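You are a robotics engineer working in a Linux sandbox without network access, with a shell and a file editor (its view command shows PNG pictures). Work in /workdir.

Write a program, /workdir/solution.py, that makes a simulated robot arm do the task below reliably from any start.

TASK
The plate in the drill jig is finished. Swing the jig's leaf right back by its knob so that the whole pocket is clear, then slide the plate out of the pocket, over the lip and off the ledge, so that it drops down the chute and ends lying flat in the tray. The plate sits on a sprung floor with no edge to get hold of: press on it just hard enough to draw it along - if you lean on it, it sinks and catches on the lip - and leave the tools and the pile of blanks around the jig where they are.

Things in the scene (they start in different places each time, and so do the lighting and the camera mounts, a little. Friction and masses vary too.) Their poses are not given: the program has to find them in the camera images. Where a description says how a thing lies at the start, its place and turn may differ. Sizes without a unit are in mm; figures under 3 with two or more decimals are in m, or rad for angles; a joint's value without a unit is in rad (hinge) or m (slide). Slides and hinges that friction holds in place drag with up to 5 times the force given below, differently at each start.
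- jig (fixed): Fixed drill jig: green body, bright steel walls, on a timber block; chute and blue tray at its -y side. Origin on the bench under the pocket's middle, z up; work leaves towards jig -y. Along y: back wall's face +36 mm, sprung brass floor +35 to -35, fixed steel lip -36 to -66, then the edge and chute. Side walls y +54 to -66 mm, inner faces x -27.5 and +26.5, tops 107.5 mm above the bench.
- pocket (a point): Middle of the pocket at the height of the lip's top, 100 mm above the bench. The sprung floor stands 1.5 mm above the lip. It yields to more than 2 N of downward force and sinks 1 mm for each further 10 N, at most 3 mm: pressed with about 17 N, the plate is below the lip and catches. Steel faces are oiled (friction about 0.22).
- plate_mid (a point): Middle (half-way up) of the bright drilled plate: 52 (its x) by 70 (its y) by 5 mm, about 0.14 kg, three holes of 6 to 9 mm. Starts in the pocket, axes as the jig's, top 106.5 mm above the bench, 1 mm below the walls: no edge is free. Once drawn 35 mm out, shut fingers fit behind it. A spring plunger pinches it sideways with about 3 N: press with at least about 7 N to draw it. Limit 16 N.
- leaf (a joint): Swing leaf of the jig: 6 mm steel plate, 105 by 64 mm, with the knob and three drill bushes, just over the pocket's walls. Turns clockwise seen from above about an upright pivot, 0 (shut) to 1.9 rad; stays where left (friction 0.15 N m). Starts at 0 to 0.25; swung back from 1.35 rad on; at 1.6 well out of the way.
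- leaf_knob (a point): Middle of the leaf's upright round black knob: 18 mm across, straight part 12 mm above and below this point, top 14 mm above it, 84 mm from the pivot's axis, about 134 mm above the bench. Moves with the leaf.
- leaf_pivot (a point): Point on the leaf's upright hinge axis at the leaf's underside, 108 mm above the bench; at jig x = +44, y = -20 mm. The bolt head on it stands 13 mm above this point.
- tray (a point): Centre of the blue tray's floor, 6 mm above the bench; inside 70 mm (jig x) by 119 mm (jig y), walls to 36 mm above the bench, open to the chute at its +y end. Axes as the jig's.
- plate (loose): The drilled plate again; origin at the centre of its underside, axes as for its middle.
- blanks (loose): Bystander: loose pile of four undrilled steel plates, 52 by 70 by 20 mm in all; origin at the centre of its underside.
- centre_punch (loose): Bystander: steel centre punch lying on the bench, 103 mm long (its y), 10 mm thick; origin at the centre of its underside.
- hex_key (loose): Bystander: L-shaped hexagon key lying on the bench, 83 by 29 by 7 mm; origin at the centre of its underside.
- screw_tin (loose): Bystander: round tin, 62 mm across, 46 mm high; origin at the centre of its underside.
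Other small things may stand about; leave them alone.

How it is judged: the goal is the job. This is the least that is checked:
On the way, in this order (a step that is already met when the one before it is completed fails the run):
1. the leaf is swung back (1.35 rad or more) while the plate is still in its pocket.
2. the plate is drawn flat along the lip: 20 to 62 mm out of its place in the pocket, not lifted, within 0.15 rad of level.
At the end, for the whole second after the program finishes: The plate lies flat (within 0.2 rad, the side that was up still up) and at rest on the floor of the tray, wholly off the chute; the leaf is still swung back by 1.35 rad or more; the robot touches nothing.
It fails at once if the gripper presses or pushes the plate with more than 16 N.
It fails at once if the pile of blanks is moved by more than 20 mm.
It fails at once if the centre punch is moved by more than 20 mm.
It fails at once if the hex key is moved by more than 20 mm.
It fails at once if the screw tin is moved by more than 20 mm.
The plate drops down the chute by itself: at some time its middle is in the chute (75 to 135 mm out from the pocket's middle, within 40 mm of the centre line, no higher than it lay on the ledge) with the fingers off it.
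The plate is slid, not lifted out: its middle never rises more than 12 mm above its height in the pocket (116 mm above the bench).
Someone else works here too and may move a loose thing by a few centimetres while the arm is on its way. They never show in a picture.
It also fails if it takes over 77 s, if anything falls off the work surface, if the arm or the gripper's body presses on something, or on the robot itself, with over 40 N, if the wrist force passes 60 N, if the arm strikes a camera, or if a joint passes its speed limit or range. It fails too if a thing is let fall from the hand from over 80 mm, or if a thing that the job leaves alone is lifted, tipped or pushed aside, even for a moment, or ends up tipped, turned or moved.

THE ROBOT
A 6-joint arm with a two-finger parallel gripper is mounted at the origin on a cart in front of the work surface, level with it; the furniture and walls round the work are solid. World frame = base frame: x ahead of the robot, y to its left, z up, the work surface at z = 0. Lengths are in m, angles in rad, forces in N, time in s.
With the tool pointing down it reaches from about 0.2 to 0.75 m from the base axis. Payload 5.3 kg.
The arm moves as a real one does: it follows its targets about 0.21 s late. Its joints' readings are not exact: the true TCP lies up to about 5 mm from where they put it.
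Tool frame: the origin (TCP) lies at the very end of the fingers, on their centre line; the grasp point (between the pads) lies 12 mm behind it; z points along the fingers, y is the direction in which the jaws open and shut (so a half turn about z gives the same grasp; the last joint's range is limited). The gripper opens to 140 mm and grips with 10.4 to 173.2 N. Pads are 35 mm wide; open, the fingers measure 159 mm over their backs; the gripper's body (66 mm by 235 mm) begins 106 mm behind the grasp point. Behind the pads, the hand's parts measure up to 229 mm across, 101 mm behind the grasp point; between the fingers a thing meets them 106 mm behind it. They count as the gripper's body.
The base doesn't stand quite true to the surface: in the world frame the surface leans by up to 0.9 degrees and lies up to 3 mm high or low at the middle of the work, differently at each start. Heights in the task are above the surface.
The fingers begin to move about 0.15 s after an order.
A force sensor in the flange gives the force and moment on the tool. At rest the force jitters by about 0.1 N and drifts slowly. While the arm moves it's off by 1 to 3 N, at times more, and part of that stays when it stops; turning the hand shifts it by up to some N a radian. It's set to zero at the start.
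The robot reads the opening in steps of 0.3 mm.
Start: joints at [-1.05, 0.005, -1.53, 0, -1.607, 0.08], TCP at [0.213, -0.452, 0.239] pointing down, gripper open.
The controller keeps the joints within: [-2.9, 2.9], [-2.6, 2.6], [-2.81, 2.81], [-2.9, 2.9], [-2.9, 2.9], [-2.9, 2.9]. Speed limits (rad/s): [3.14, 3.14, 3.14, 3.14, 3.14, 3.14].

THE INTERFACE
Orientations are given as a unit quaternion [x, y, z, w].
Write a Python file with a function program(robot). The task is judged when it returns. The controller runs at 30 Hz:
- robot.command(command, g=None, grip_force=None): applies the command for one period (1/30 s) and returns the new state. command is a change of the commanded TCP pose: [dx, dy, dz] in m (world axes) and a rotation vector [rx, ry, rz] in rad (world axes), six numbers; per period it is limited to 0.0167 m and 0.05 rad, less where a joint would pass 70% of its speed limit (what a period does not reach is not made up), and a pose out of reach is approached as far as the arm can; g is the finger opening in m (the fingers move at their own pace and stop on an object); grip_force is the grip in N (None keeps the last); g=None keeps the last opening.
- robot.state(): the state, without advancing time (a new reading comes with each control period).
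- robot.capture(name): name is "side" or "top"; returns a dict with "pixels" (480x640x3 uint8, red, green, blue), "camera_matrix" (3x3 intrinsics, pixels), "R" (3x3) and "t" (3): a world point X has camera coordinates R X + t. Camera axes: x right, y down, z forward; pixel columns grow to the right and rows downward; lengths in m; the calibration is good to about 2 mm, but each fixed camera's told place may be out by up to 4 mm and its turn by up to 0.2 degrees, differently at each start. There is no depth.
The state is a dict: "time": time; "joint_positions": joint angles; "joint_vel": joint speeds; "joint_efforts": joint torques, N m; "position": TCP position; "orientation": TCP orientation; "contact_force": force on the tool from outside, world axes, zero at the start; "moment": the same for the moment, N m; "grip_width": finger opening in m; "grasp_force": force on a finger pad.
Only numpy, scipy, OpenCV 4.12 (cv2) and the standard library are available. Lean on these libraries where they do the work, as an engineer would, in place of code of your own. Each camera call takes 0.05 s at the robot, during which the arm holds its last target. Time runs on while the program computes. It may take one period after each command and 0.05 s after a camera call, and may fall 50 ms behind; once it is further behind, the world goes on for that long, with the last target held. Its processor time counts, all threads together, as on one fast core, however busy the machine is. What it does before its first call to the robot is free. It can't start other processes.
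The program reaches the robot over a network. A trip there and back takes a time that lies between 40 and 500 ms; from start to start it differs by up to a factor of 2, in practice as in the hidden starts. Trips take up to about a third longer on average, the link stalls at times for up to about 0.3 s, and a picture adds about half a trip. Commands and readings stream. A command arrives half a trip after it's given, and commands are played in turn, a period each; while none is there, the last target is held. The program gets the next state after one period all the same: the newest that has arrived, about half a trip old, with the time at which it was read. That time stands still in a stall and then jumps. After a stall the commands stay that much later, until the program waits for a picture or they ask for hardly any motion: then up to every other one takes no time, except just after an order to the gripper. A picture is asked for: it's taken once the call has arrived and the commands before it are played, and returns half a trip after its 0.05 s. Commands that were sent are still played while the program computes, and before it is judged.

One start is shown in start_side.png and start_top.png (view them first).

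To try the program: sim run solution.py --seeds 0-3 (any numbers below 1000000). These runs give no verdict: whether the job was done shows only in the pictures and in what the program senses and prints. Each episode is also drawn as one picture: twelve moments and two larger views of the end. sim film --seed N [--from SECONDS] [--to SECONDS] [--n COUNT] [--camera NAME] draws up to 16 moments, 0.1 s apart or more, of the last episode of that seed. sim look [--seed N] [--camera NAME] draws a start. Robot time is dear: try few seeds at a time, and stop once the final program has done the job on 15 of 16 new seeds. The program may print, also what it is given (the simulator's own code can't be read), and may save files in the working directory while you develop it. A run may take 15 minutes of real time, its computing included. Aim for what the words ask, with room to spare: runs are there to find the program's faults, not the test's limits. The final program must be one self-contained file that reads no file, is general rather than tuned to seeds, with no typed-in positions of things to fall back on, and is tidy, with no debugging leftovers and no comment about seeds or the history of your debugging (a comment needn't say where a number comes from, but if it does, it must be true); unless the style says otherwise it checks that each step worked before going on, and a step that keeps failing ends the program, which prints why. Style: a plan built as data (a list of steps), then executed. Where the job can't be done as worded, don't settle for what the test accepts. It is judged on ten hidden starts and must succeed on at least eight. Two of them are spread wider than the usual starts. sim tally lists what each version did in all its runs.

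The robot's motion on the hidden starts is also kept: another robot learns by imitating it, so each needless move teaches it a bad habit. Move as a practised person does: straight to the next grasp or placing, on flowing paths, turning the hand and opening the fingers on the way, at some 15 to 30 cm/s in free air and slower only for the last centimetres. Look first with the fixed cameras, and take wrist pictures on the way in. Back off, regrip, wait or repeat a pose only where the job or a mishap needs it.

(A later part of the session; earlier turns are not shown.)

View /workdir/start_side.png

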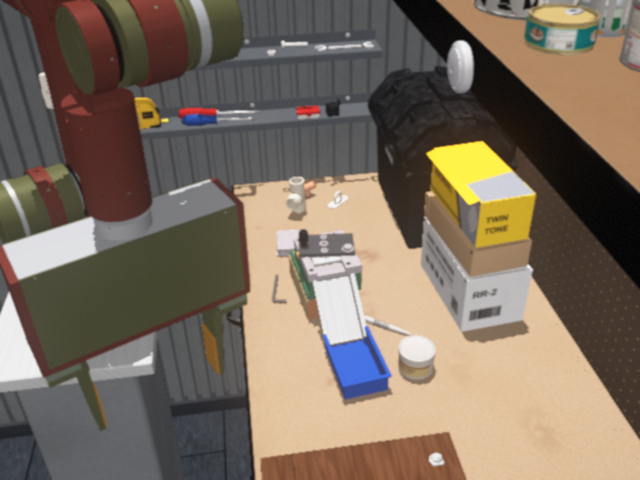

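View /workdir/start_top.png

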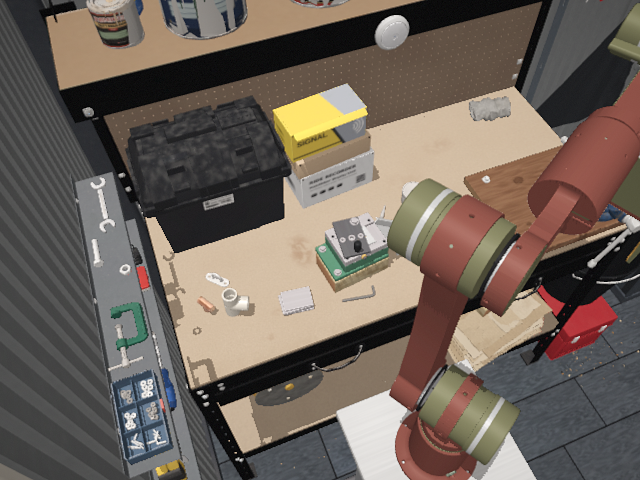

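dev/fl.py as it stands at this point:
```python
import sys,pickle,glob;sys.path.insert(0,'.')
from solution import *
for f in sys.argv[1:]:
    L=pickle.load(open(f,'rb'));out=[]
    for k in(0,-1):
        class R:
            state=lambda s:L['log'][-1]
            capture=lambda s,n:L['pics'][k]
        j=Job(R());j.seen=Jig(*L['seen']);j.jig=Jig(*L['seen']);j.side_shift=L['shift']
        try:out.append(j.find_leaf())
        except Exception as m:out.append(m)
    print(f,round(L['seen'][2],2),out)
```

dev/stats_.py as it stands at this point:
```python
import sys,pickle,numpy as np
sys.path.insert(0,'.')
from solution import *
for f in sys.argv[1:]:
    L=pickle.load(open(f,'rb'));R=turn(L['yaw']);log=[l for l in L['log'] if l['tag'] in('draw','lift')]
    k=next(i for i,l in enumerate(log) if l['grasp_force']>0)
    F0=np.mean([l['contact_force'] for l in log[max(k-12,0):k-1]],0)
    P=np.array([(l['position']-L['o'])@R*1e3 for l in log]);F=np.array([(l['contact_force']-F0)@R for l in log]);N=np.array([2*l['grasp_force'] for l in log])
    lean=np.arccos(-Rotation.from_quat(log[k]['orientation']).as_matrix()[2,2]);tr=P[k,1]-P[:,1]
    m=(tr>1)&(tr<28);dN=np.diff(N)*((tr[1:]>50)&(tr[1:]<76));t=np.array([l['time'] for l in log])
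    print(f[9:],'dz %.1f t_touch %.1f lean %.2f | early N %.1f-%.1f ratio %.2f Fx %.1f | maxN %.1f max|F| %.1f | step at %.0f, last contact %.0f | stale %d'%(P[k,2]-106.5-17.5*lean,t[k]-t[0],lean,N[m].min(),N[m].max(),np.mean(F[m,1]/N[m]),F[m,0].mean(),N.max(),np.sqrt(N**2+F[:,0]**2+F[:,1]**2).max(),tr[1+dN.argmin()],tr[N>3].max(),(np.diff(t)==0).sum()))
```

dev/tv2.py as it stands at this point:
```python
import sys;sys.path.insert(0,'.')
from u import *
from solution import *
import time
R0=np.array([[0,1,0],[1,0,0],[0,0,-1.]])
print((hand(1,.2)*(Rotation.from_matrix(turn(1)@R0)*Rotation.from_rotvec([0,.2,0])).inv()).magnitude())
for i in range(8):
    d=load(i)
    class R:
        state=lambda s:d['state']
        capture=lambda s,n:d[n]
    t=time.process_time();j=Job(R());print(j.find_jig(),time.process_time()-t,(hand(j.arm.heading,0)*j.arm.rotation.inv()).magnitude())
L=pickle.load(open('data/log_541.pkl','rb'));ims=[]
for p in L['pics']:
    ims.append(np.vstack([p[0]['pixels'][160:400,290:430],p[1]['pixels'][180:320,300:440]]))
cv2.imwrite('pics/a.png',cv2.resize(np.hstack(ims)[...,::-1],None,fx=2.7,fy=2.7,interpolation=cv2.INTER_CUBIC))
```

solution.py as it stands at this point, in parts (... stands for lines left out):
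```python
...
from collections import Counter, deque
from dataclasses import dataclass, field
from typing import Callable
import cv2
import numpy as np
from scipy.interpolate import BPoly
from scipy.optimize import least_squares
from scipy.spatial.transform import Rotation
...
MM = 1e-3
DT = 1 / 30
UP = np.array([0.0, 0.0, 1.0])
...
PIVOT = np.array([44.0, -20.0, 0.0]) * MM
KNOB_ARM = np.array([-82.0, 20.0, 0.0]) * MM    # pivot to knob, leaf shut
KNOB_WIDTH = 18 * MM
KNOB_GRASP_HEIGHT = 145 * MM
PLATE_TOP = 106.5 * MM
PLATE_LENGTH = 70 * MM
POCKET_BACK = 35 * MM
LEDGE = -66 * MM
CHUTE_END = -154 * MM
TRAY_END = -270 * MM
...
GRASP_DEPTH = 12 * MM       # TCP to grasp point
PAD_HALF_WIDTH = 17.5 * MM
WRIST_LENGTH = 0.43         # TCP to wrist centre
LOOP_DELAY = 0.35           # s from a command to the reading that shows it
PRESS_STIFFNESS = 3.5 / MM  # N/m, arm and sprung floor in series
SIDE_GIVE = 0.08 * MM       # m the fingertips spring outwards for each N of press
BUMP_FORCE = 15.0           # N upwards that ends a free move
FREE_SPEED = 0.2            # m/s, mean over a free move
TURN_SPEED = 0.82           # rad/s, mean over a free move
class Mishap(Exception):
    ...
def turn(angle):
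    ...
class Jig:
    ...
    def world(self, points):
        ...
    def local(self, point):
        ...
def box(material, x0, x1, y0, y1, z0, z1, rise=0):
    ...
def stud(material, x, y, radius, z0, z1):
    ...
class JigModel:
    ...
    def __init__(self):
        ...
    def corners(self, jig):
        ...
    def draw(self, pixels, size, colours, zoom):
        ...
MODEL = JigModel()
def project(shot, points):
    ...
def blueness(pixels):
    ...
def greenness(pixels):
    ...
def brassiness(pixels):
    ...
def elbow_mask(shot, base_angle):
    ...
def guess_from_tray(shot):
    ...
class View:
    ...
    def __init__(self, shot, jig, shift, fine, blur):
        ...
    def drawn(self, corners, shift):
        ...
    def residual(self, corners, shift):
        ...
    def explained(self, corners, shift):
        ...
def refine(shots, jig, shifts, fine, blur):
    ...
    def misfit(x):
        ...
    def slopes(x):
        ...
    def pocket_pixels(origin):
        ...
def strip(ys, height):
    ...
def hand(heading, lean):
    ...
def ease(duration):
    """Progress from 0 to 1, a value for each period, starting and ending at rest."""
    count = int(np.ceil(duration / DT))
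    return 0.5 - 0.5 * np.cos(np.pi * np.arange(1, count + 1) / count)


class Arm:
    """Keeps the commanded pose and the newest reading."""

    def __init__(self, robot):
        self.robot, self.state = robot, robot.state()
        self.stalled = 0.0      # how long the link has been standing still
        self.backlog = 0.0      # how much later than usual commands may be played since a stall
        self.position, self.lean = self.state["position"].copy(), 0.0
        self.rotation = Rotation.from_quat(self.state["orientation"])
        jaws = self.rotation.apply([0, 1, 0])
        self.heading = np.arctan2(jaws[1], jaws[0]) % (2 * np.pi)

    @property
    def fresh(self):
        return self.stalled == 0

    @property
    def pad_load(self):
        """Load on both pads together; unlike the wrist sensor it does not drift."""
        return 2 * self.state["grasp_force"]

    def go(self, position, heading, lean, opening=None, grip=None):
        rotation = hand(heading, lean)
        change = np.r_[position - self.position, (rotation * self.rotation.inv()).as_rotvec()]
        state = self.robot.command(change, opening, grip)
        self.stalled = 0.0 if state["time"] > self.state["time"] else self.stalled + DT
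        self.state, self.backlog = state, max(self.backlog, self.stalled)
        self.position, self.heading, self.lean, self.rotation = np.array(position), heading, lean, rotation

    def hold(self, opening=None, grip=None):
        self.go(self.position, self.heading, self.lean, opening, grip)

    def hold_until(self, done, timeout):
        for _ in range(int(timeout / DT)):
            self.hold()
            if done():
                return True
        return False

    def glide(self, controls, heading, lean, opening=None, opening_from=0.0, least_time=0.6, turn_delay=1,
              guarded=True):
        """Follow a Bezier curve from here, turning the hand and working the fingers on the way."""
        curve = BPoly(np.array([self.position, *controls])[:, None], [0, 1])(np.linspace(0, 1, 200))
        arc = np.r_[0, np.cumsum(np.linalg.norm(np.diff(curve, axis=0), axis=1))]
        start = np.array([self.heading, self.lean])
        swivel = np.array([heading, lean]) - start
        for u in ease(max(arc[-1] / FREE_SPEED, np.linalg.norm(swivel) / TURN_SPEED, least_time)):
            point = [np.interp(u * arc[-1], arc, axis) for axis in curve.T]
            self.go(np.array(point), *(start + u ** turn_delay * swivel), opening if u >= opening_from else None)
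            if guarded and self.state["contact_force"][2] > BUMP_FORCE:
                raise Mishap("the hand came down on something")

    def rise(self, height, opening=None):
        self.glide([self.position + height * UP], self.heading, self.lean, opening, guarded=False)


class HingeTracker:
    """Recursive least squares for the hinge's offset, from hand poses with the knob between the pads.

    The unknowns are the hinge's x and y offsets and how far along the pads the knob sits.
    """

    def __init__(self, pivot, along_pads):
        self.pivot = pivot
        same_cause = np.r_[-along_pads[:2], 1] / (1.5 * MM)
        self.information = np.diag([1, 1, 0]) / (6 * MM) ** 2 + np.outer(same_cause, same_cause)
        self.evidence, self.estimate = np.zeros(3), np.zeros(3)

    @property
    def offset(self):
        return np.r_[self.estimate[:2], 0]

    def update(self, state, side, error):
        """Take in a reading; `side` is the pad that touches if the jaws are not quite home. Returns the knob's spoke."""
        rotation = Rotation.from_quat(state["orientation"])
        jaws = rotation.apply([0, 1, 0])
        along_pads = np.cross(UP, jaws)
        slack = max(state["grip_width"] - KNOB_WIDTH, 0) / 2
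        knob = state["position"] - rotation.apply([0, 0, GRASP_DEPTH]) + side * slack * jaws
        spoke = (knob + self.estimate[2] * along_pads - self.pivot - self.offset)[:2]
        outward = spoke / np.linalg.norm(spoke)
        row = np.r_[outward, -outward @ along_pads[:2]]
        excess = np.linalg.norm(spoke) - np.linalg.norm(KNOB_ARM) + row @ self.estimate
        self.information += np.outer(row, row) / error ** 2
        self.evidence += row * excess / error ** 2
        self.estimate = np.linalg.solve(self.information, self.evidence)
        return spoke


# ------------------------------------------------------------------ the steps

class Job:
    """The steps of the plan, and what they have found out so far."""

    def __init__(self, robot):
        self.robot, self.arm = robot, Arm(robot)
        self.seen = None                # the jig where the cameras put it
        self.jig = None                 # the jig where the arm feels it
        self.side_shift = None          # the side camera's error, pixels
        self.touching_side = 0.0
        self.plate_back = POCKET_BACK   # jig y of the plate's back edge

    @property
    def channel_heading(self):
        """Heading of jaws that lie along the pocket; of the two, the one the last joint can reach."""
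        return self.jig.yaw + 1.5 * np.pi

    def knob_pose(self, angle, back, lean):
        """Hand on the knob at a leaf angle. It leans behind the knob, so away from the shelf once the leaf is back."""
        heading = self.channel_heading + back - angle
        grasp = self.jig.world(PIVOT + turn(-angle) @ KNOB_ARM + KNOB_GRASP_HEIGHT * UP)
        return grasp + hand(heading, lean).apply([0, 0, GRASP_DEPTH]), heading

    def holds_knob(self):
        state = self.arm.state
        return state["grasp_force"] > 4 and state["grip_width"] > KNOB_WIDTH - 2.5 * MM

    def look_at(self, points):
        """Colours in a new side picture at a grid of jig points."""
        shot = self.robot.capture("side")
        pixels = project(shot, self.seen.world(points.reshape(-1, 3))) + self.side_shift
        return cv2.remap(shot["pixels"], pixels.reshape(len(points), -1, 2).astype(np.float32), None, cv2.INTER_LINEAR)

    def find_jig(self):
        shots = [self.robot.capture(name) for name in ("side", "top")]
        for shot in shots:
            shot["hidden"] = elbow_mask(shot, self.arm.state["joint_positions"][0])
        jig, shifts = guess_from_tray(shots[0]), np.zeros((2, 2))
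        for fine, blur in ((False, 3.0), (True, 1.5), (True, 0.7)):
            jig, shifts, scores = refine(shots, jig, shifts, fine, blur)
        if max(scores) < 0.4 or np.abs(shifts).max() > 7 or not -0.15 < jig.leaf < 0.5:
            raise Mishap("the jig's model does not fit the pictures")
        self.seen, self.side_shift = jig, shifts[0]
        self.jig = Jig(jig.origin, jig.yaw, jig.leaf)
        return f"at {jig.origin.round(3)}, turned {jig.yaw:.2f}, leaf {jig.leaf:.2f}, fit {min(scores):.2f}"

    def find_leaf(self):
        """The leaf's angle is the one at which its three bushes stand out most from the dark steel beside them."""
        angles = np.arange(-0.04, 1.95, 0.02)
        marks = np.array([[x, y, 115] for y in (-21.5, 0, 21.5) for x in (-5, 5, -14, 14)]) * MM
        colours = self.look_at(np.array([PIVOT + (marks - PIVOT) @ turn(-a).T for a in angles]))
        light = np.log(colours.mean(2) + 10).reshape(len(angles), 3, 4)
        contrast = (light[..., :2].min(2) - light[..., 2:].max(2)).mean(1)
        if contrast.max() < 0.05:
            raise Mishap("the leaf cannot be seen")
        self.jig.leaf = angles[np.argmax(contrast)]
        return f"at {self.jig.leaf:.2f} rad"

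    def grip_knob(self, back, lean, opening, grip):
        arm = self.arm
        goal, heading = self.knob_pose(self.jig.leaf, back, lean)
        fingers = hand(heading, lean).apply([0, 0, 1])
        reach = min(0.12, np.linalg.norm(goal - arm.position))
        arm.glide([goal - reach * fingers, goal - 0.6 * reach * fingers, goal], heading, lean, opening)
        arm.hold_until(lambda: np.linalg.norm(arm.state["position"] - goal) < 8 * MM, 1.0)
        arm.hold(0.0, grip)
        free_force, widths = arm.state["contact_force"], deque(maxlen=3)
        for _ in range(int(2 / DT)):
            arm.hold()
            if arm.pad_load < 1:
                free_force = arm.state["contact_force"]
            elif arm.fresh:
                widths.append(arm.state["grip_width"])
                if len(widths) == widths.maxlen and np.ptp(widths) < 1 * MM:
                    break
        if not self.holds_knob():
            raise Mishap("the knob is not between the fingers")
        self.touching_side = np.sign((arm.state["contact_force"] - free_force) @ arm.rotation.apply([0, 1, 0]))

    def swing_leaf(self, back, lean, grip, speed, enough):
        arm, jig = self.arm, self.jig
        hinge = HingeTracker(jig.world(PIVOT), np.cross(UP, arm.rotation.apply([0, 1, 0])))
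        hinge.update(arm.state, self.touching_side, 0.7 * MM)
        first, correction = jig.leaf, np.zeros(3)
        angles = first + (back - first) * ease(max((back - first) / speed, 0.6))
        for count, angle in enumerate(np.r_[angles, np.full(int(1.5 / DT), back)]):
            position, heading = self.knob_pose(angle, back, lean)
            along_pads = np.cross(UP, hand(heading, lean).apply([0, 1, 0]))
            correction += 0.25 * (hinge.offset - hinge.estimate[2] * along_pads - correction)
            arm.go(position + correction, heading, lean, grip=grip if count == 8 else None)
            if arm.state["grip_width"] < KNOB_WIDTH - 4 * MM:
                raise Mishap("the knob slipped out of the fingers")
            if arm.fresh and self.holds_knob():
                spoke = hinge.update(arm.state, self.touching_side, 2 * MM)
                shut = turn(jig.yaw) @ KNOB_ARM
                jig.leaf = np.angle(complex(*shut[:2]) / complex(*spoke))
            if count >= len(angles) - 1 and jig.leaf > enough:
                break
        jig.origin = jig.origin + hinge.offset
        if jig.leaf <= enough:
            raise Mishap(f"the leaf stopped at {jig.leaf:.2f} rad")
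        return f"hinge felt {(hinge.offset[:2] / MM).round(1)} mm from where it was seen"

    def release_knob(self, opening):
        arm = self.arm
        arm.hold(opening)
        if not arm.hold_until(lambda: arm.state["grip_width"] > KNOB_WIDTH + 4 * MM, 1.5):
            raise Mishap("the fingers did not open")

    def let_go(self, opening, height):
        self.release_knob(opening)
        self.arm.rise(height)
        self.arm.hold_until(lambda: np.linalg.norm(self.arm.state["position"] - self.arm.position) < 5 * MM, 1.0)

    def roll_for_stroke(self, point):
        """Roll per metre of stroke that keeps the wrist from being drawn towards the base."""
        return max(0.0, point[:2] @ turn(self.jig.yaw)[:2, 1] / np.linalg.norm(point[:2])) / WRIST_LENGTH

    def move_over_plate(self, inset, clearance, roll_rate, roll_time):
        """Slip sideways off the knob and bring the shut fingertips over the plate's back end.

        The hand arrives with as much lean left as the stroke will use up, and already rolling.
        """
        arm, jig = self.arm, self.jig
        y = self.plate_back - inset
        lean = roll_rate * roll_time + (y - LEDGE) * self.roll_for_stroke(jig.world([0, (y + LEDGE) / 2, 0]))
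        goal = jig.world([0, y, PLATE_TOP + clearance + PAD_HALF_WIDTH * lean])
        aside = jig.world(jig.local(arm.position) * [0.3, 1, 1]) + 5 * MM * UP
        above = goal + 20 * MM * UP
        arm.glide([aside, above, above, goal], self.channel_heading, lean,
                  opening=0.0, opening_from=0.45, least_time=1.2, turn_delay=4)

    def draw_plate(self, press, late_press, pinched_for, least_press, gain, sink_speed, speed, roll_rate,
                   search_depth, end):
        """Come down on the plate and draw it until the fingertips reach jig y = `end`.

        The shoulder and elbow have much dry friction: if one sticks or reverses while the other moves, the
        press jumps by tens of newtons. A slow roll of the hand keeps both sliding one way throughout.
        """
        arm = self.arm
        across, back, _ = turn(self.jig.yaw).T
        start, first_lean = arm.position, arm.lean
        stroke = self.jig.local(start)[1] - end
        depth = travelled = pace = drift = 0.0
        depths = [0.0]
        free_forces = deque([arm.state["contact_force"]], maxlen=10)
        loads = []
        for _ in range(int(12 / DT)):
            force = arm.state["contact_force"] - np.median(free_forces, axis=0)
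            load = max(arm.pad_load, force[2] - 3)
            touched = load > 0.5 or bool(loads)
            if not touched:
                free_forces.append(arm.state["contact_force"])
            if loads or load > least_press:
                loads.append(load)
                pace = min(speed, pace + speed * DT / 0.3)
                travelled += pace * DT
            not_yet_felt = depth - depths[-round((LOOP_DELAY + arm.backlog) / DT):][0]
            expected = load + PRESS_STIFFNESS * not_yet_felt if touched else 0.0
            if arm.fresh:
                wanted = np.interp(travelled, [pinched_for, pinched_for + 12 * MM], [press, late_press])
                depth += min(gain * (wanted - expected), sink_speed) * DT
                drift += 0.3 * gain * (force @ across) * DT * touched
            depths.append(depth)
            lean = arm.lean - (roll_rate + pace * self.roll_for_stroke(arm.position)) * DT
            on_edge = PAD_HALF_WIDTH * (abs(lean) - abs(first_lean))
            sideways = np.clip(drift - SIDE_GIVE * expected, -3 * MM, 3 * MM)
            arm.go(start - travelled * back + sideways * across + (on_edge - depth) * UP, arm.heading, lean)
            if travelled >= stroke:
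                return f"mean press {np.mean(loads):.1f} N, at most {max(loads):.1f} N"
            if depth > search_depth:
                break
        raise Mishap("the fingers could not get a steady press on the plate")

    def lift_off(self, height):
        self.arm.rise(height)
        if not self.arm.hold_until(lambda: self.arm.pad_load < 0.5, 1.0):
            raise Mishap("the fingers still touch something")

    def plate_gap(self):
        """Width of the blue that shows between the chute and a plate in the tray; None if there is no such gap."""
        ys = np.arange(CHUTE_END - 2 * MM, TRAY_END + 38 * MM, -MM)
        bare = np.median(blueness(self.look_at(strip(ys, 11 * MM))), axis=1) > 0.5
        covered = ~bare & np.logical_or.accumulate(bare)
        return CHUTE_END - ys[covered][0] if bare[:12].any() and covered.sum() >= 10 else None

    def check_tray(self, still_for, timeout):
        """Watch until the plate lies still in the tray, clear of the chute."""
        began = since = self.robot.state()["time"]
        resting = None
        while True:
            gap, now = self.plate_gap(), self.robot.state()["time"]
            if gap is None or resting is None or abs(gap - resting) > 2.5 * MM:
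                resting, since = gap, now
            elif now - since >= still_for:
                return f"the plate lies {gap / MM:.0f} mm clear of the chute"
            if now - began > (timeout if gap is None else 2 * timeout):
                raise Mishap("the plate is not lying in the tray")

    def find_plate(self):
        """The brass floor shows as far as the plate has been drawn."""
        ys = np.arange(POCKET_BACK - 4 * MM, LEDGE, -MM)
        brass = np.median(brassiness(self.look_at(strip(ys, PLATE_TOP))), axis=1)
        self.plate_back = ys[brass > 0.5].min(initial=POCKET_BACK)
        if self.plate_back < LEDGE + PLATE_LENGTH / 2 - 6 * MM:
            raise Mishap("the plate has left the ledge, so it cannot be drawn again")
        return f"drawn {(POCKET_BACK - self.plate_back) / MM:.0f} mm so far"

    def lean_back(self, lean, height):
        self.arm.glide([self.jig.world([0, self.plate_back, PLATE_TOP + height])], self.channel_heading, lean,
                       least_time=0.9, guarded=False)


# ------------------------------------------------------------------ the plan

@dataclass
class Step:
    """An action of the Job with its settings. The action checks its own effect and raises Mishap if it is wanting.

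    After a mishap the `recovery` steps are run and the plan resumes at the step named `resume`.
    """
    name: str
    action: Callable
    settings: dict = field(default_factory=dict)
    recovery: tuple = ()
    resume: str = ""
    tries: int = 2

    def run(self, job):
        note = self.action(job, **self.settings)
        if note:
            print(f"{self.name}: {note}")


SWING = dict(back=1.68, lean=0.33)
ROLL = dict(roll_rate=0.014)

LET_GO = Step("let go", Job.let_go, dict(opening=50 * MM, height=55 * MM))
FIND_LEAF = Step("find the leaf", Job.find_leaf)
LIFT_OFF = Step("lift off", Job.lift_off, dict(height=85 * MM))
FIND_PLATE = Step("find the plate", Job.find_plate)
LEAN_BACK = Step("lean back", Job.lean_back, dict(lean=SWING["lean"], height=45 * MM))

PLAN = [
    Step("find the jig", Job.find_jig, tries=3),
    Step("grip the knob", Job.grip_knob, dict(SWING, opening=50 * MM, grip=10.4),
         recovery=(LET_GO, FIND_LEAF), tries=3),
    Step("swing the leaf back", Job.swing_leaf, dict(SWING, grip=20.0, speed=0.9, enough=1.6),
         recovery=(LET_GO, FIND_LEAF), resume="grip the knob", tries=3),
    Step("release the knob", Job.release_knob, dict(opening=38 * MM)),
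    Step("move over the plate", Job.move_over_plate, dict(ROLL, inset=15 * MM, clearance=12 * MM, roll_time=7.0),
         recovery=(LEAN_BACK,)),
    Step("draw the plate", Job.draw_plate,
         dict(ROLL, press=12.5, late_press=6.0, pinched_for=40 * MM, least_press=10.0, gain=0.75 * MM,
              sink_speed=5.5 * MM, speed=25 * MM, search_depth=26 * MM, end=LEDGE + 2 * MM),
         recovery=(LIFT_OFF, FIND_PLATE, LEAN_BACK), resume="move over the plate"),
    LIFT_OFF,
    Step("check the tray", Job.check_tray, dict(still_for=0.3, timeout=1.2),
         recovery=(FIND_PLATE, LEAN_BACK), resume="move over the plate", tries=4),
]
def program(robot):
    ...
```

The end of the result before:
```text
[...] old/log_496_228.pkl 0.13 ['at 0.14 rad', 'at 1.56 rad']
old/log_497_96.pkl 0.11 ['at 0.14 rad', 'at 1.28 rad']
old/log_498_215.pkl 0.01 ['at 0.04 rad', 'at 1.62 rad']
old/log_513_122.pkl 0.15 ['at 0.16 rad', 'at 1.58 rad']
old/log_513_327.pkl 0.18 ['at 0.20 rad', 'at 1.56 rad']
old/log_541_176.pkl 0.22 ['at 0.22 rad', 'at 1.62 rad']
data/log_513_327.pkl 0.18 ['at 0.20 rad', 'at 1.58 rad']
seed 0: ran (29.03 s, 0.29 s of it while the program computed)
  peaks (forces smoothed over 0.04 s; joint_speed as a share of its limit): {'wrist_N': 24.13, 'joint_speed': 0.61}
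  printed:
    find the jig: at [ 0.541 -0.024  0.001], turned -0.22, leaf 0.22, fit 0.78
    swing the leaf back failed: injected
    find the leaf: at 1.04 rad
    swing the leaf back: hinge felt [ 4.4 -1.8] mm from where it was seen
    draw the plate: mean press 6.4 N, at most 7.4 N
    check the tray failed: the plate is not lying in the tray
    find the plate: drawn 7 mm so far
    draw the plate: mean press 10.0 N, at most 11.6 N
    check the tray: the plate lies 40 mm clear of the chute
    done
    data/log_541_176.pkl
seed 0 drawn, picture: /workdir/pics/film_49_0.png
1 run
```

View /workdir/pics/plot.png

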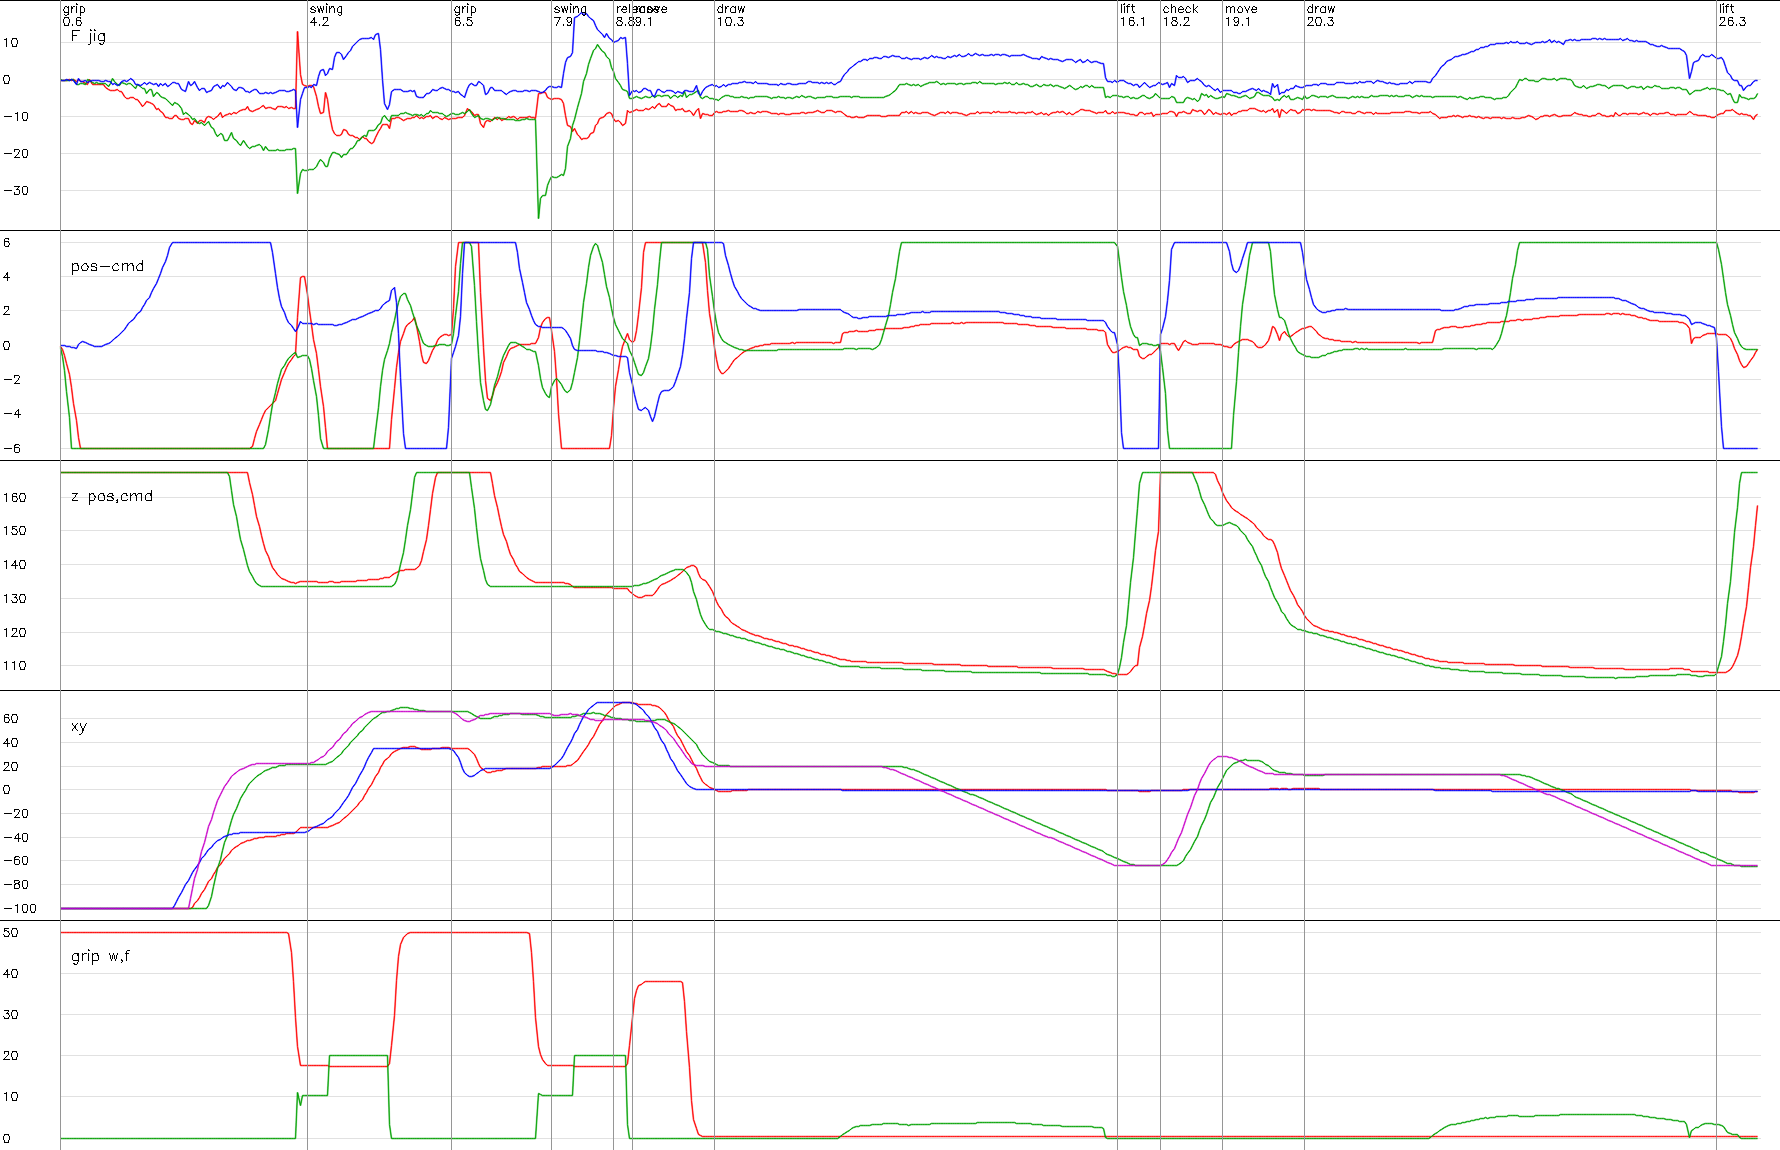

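```bash
cd /workdir; cat > dev/lv.py <<'E'
import sys,pickle;sys.path.insert(0,'.')
from solution import *
T=[]
for f in sys.argv[1:]:
    L=pickle.load(open(f,'rb'));j=Jig(*L['seen']);c=L['pics'][-1]
    X,Y=np.meshgrid(np.linspace(-40,130,425),np.linspace(120,-70,475))
    uv=(project(c,j.world(np.c_[X.ravel(),Y.ravel(),114+0*X.ravel()]*MM))+L['shift']).reshape(475,425,2).astype(np.float32)
    im=cv2.remap(c['pixels'],uv,None,cv2.INTER_CUBIC)[...,::-1].copy()
    for a,col in((1.35,(0,0,255)),(1.68,(0,255,0))):
        P=(PIVOT+(np.array([[-48,-31.5,0],[57,-31.5,0],[57,33,0],[-48,33,0]])*MM-PIVOT)@turn(-a).T)/MM
        cv2.polylines(im,[np.c_[(P[:,0]+40)*2.5,(120-P[:,1])*2.5].astype(np.int32)],True,col)
    cv2.putText(im,f[4:],(5,20),0,.6,(0,255,255),2);T.append(im)
while len(T)%4:T.append(T[0]*0)
cv2.imwrite('pics/a.png',np.vstack([np.hstack(T[i:i+4]) for i in range(0,len(T),4)]))
E
python3 dev/lv.py old/log_{450,470,475,495,496,497,513_122}*.pkl data/log_513*; python3 dev/pl.py old/log_497_96.pkl swing,release
```

View /workdir/pics/a.png

View /workdir/pics/plot.png

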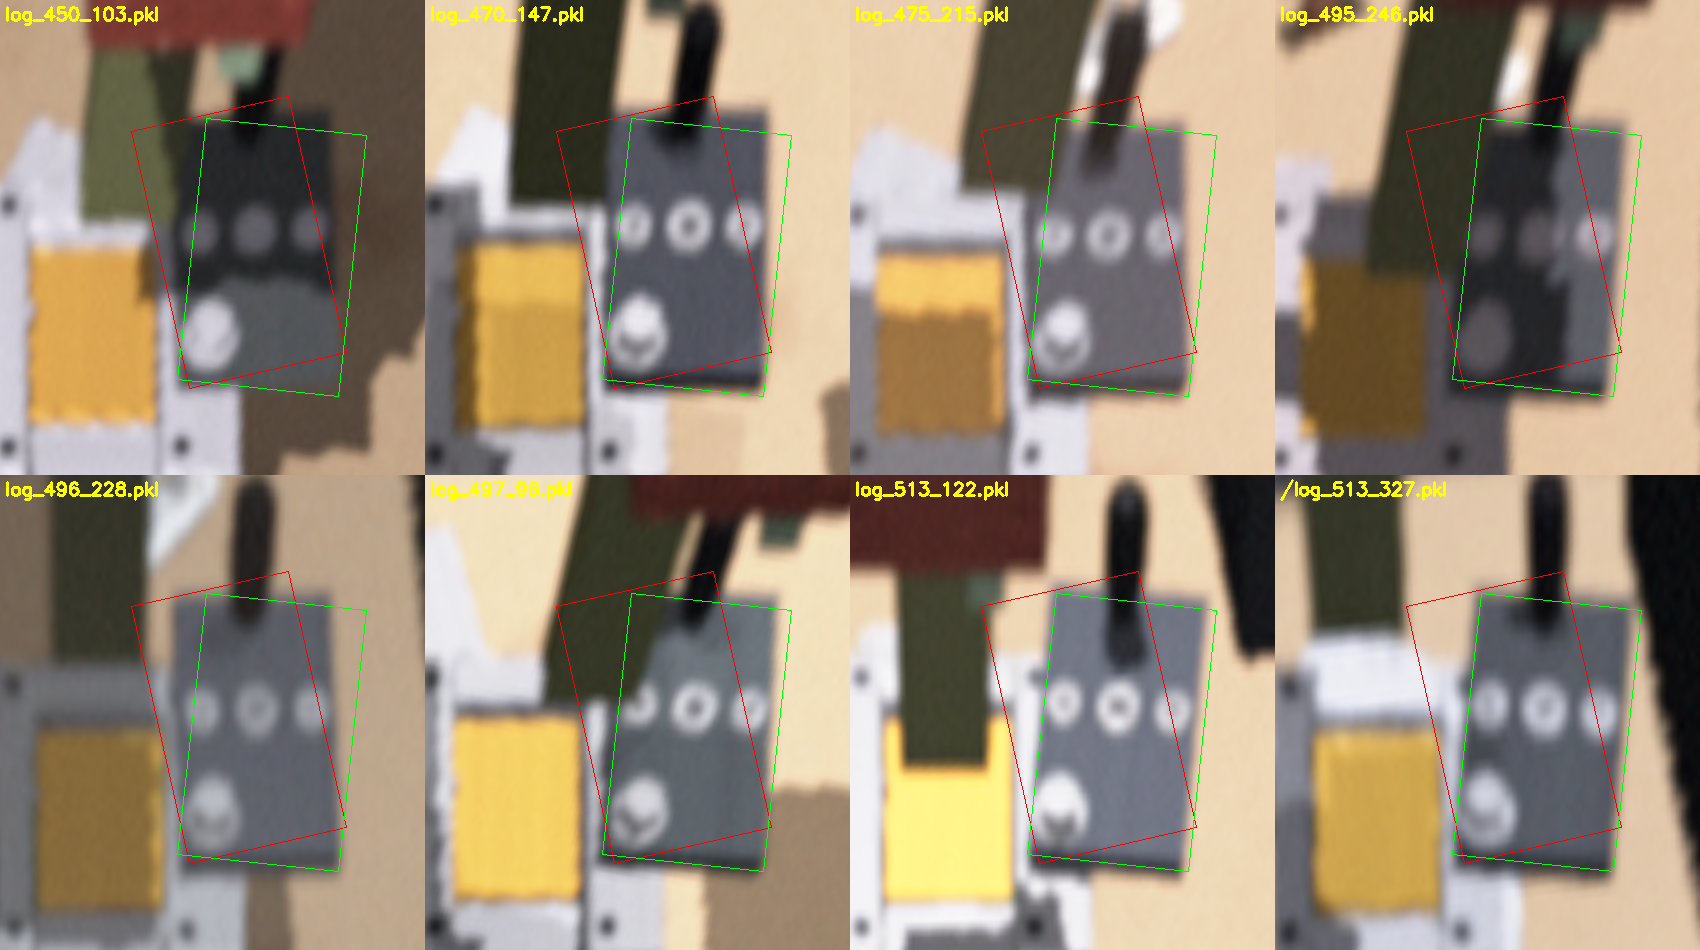

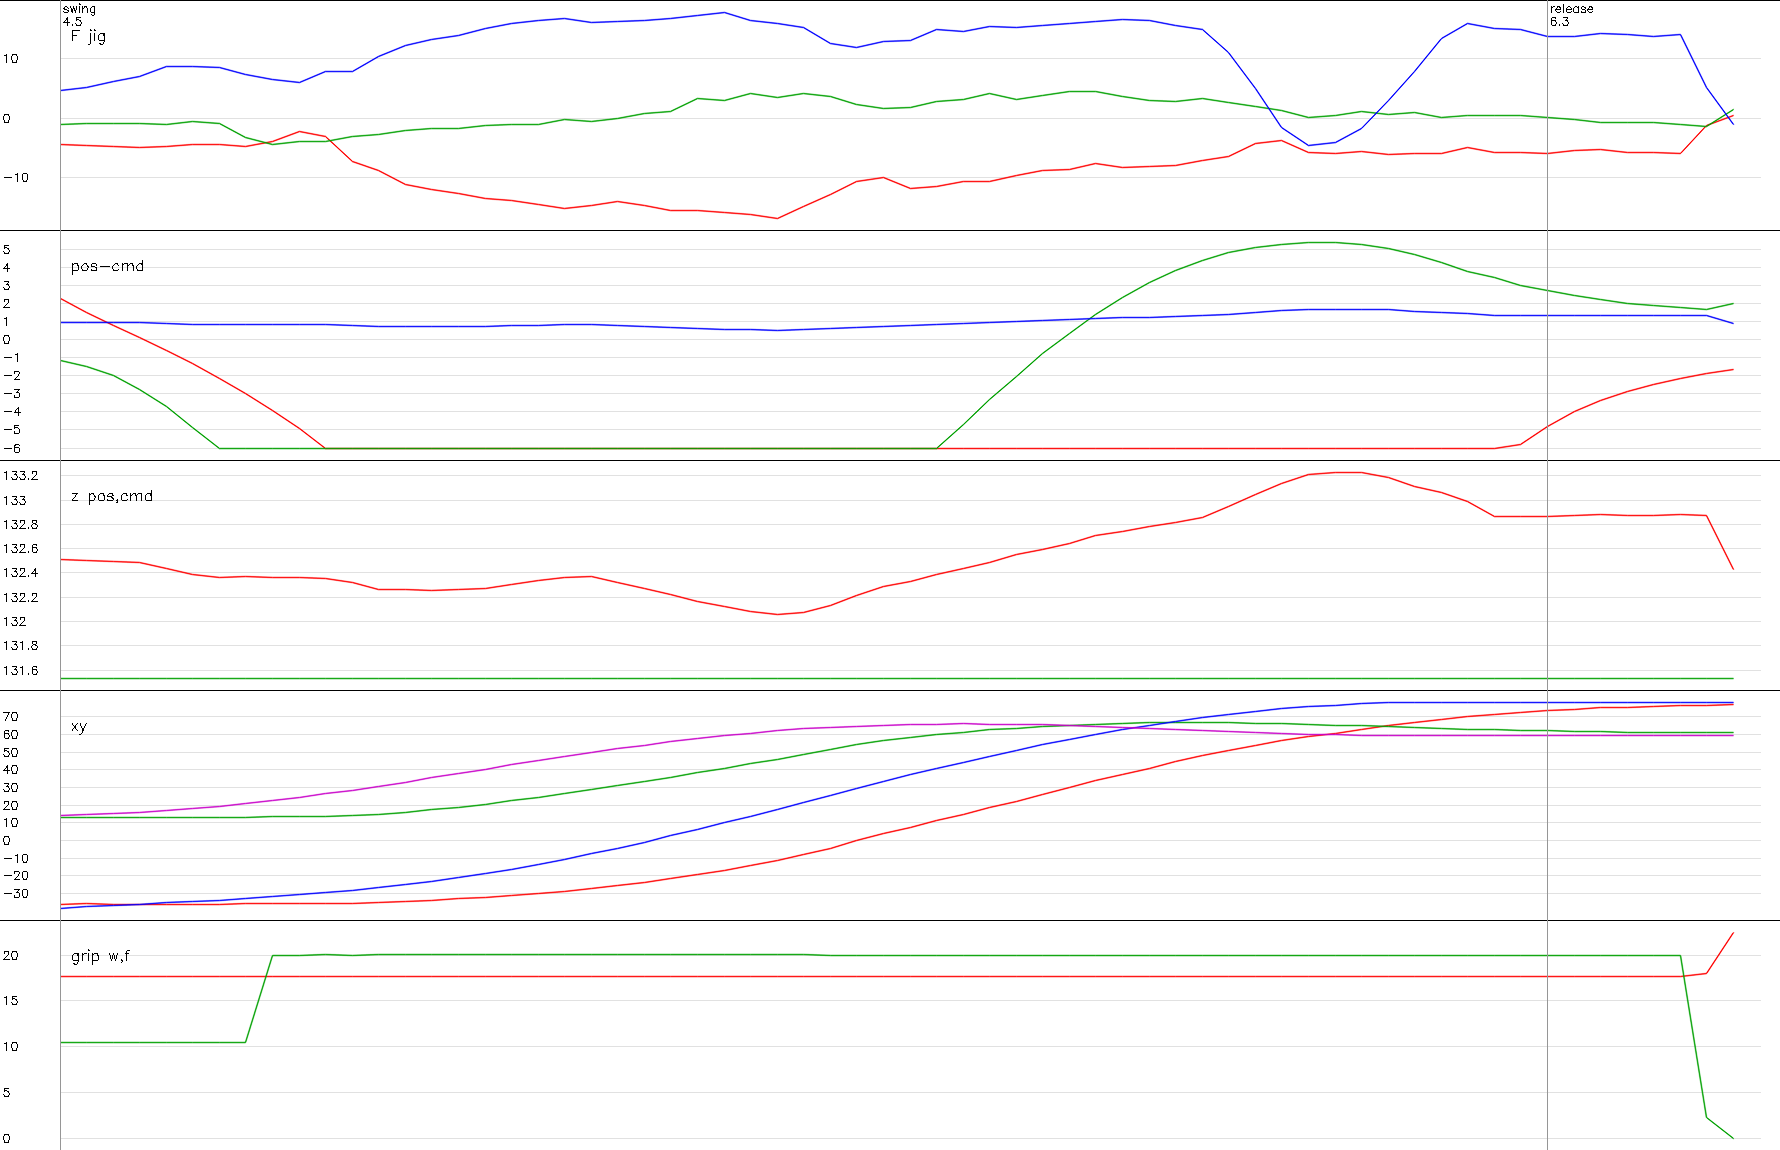

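```bash
cd /workdir; python3 - <<'E'
s=open('solution.py').read()
def rep(a,b):
    global s
    assert s.count(a)==1,a
    s=s.replace(a,b)
rep("contrast = (light[..., :2].min(2) - light[..., 2:].max(2)).mean(1)","contrast = np.tanh(3 * (light[..., :2].min(2) - light[..., 2:].max(2))).clip(0).mean(1)")
rep("if contrast.max() < 0.05","if contrast.max() < 0.2")
rep("def swing_leaf(self, back, lean, grip, speed, enough):\n","def swing_leaf(self, back, lean, grip, speed, give, enough):\n        \"\"\"Carry the knob round the hinge, giving way vertically so that the pads keep their hold on it.\"\"\"\n")
rep("first, correction = jig.leaf, np.zeros(3)","first, correction, lift = jig.leaf, np.zeros(3), 0.0")
rep("""            arm.go(position + correction, heading, lean, grip=grip if count == 8 else None)
""","""            if arm.fresh:
                lift = np.clip(lift + give * (arm.state["contact_force"] - self.free_force)[2] * DT, -6 * MM, 6 * MM)
            arm.go(position + correction + lift * UP, heading, lean, grip=grip if count == 8 else None)
""")
rep("""        free_force, widths = arm""","""        self.free_force, widths = arm""")
rep("""                free_force = arm""","""                self.free_force = arm""")
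rep("""        self.touching_side = np.sign((arm.state["contact_force"] - free_force) @ arm.rotation.apply([0, 1, 0]))
""","")
rep("""        self.touching_side = 0.0
""","""        self.free_force = None          # the wrist's reading just before the fingers met the knob
""")
rep("""        hinge = HingeTracker(jig.world(PIVOT), np.cross(UP, arm.rotation.apply([0, 1, 0])))
""","""        jaws = arm.rotation.apply([0, 1, 0])
        side = np.sign((arm.state["contact_force"] - self.free_force) @ jaws)
        hinge = HingeTracker(jig.world(PIVOT), np.cross(UP, jaws))
""")
s=s.replace("self.touching_side","side")
rep("back=1.68","back=1.72")
rep("grip=20.0, speed=0.9, enough=1.6","grip=35.0, speed=0.85, give=0.3 * MM, enough=1.66")
open('solution.py','w').write(s)
E
python3 dev/fl.py old/log_*_*.pkl; rm data/log_*; cat solution.py dev/wrap.py > dev/logged.py; sim run dev/logged.py --seeds 20,24,33 | grep -v drawn;python3 dev/fl.py data/log_*; python3 dev/stats_.py data/log_* 2>/dev/null; sed -i 's/1.68/1.72/' dev/lv.py; python3 dev/lv.py data/log_*; python3 dev/pl.py data/log_470_147.pkl swing,release,move
```

View /workdir/pics/a.png

View /workdir/pics/plot.png

```text
old/log_450_103.pkl 0.11 ['at 0.10 rad', 'at 1.50 rad']
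old/log_470_147.pkl 0.2 ['at 0.20 rad', 'at 1.48 rad']
old/log_475_215.pkl 0.04 ['at 0.02 rad', 'at 1.56 rad']
old/log_495_246.pkl 0.03 ['at 0.02 rad', 'at 1.58 rad']
old/log_496_228.pkl 0.13 ['at 0.14 rad', 'at 1.56 rad']
old/log_497_96.pkl 0.11 ['at 0.14 rad', 'at 1.60 rad']
old/log_498_215.pkl 0.01 ['at 0.04 rad', 'at 1.62 rad']
old/log_513_122.pkl 0.15 ['at 0.16 rad', 'at 1.58 rad']
old/log_513_327.pkl 0.18 ['at 0.20 rad', 'at 1.56 rad']
old/log_541_176.pkl 0.22 ['at 0.22 rad', 'at 1.62 rad']
seed 20: ran (16.77 s, 0.33 s of it while the program computed)
  peaks (forces smoothed over 0.04 s; joint_speed as a share of its limit): {'wrist_N': 21.18, 'joint_speed': 0.55}
  printed:
    find the jig: at [ 0.451 -0.096 -0.   ], turned 0.02, leaf 0.11, fit 0.61
    swing the leaf back: hinge felt [2.  3.7] mm from where it was seen
    draw the plate: mean press 10.7 N, at most 12.9 N
    check the tray: the plate lies 22 mm clear of the chute
    done
    data/log_450_103.pkl
seed 24: ran (16.4 s, 0.45 s of it while the program computed)
  peaks (forces smoothed over 0.04 s; joint_speed as a share of its limit): {'wrist_N': 19.65, 'joint_speed': 0.56}
  printed:
    find the jig: at [ 0.471 -0.053 -0.003], turned 0.00, leaf 0.20, fit 0.75
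    swing the leaf back: hinge felt [ 5.5 -1.1] mm from where it was seen
    draw the plate: mean press 9.5 N, at most 11.7 N
    check the tray: the plate lies 25 mm clear of the chute
    done
    data/log_470_147.pkl
seed 33: ran (17.18 s, 0.28 s of it while the program computed)
  peaks (forces smoothed over 0.04 s; joint_speed as a share of its limit): {'wrist_N': 21.53, 'joint_speed': 0.58}
  printed:
    find the jig: at [ 0.496  0.028 -0.   ], turned -0.11, leaf 0.13, fit 0.83
    swing the leaf back: hinge felt [6.3 2.3] mm from where it was seen
    draw the plate: mean press 10.4 N, at most 12.5 N
    check the tray: the plate lies 35 mm clear of the chute
    done
    data/log_496_228.pkl
3 run
data/log_450_103.pkl 0.11 ['at 0.10 rad', 'at 1.66 rad']
data/log_470_147.pkl 0.2 ['at 0.20 rad', 'at 1.56 rad']
data/log_496_228.pkl 0.13 ['at 0.14 rad', 'at 1.72 rad']
450_103.pkl dz 3.7 t_touch 1.8 lean 0.08 | early N 12.3-12.7 ratio 0.35 Fx -2.4 | maxN 12.9 max|F| 14.0 | step at 71, last contact 79 | stale 0
470_147.pkl dz 5.0 t_touch 1.6 lean 0.08 | early N 11.3-11.7 ratio 0.29 Fx -0.9 | maxN 11.7 max|F| 12.3 | step at 71, last contact 81 | stale 0
496_228.pkl dz 1.5 t_touch 2.4 lean 0.10 | early N 10.9-12.3 ratio 0.30 Fx -0.9 | maxN 12.5 max|F| 12.8 | step at 72, last contact 81 | stale 0
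```

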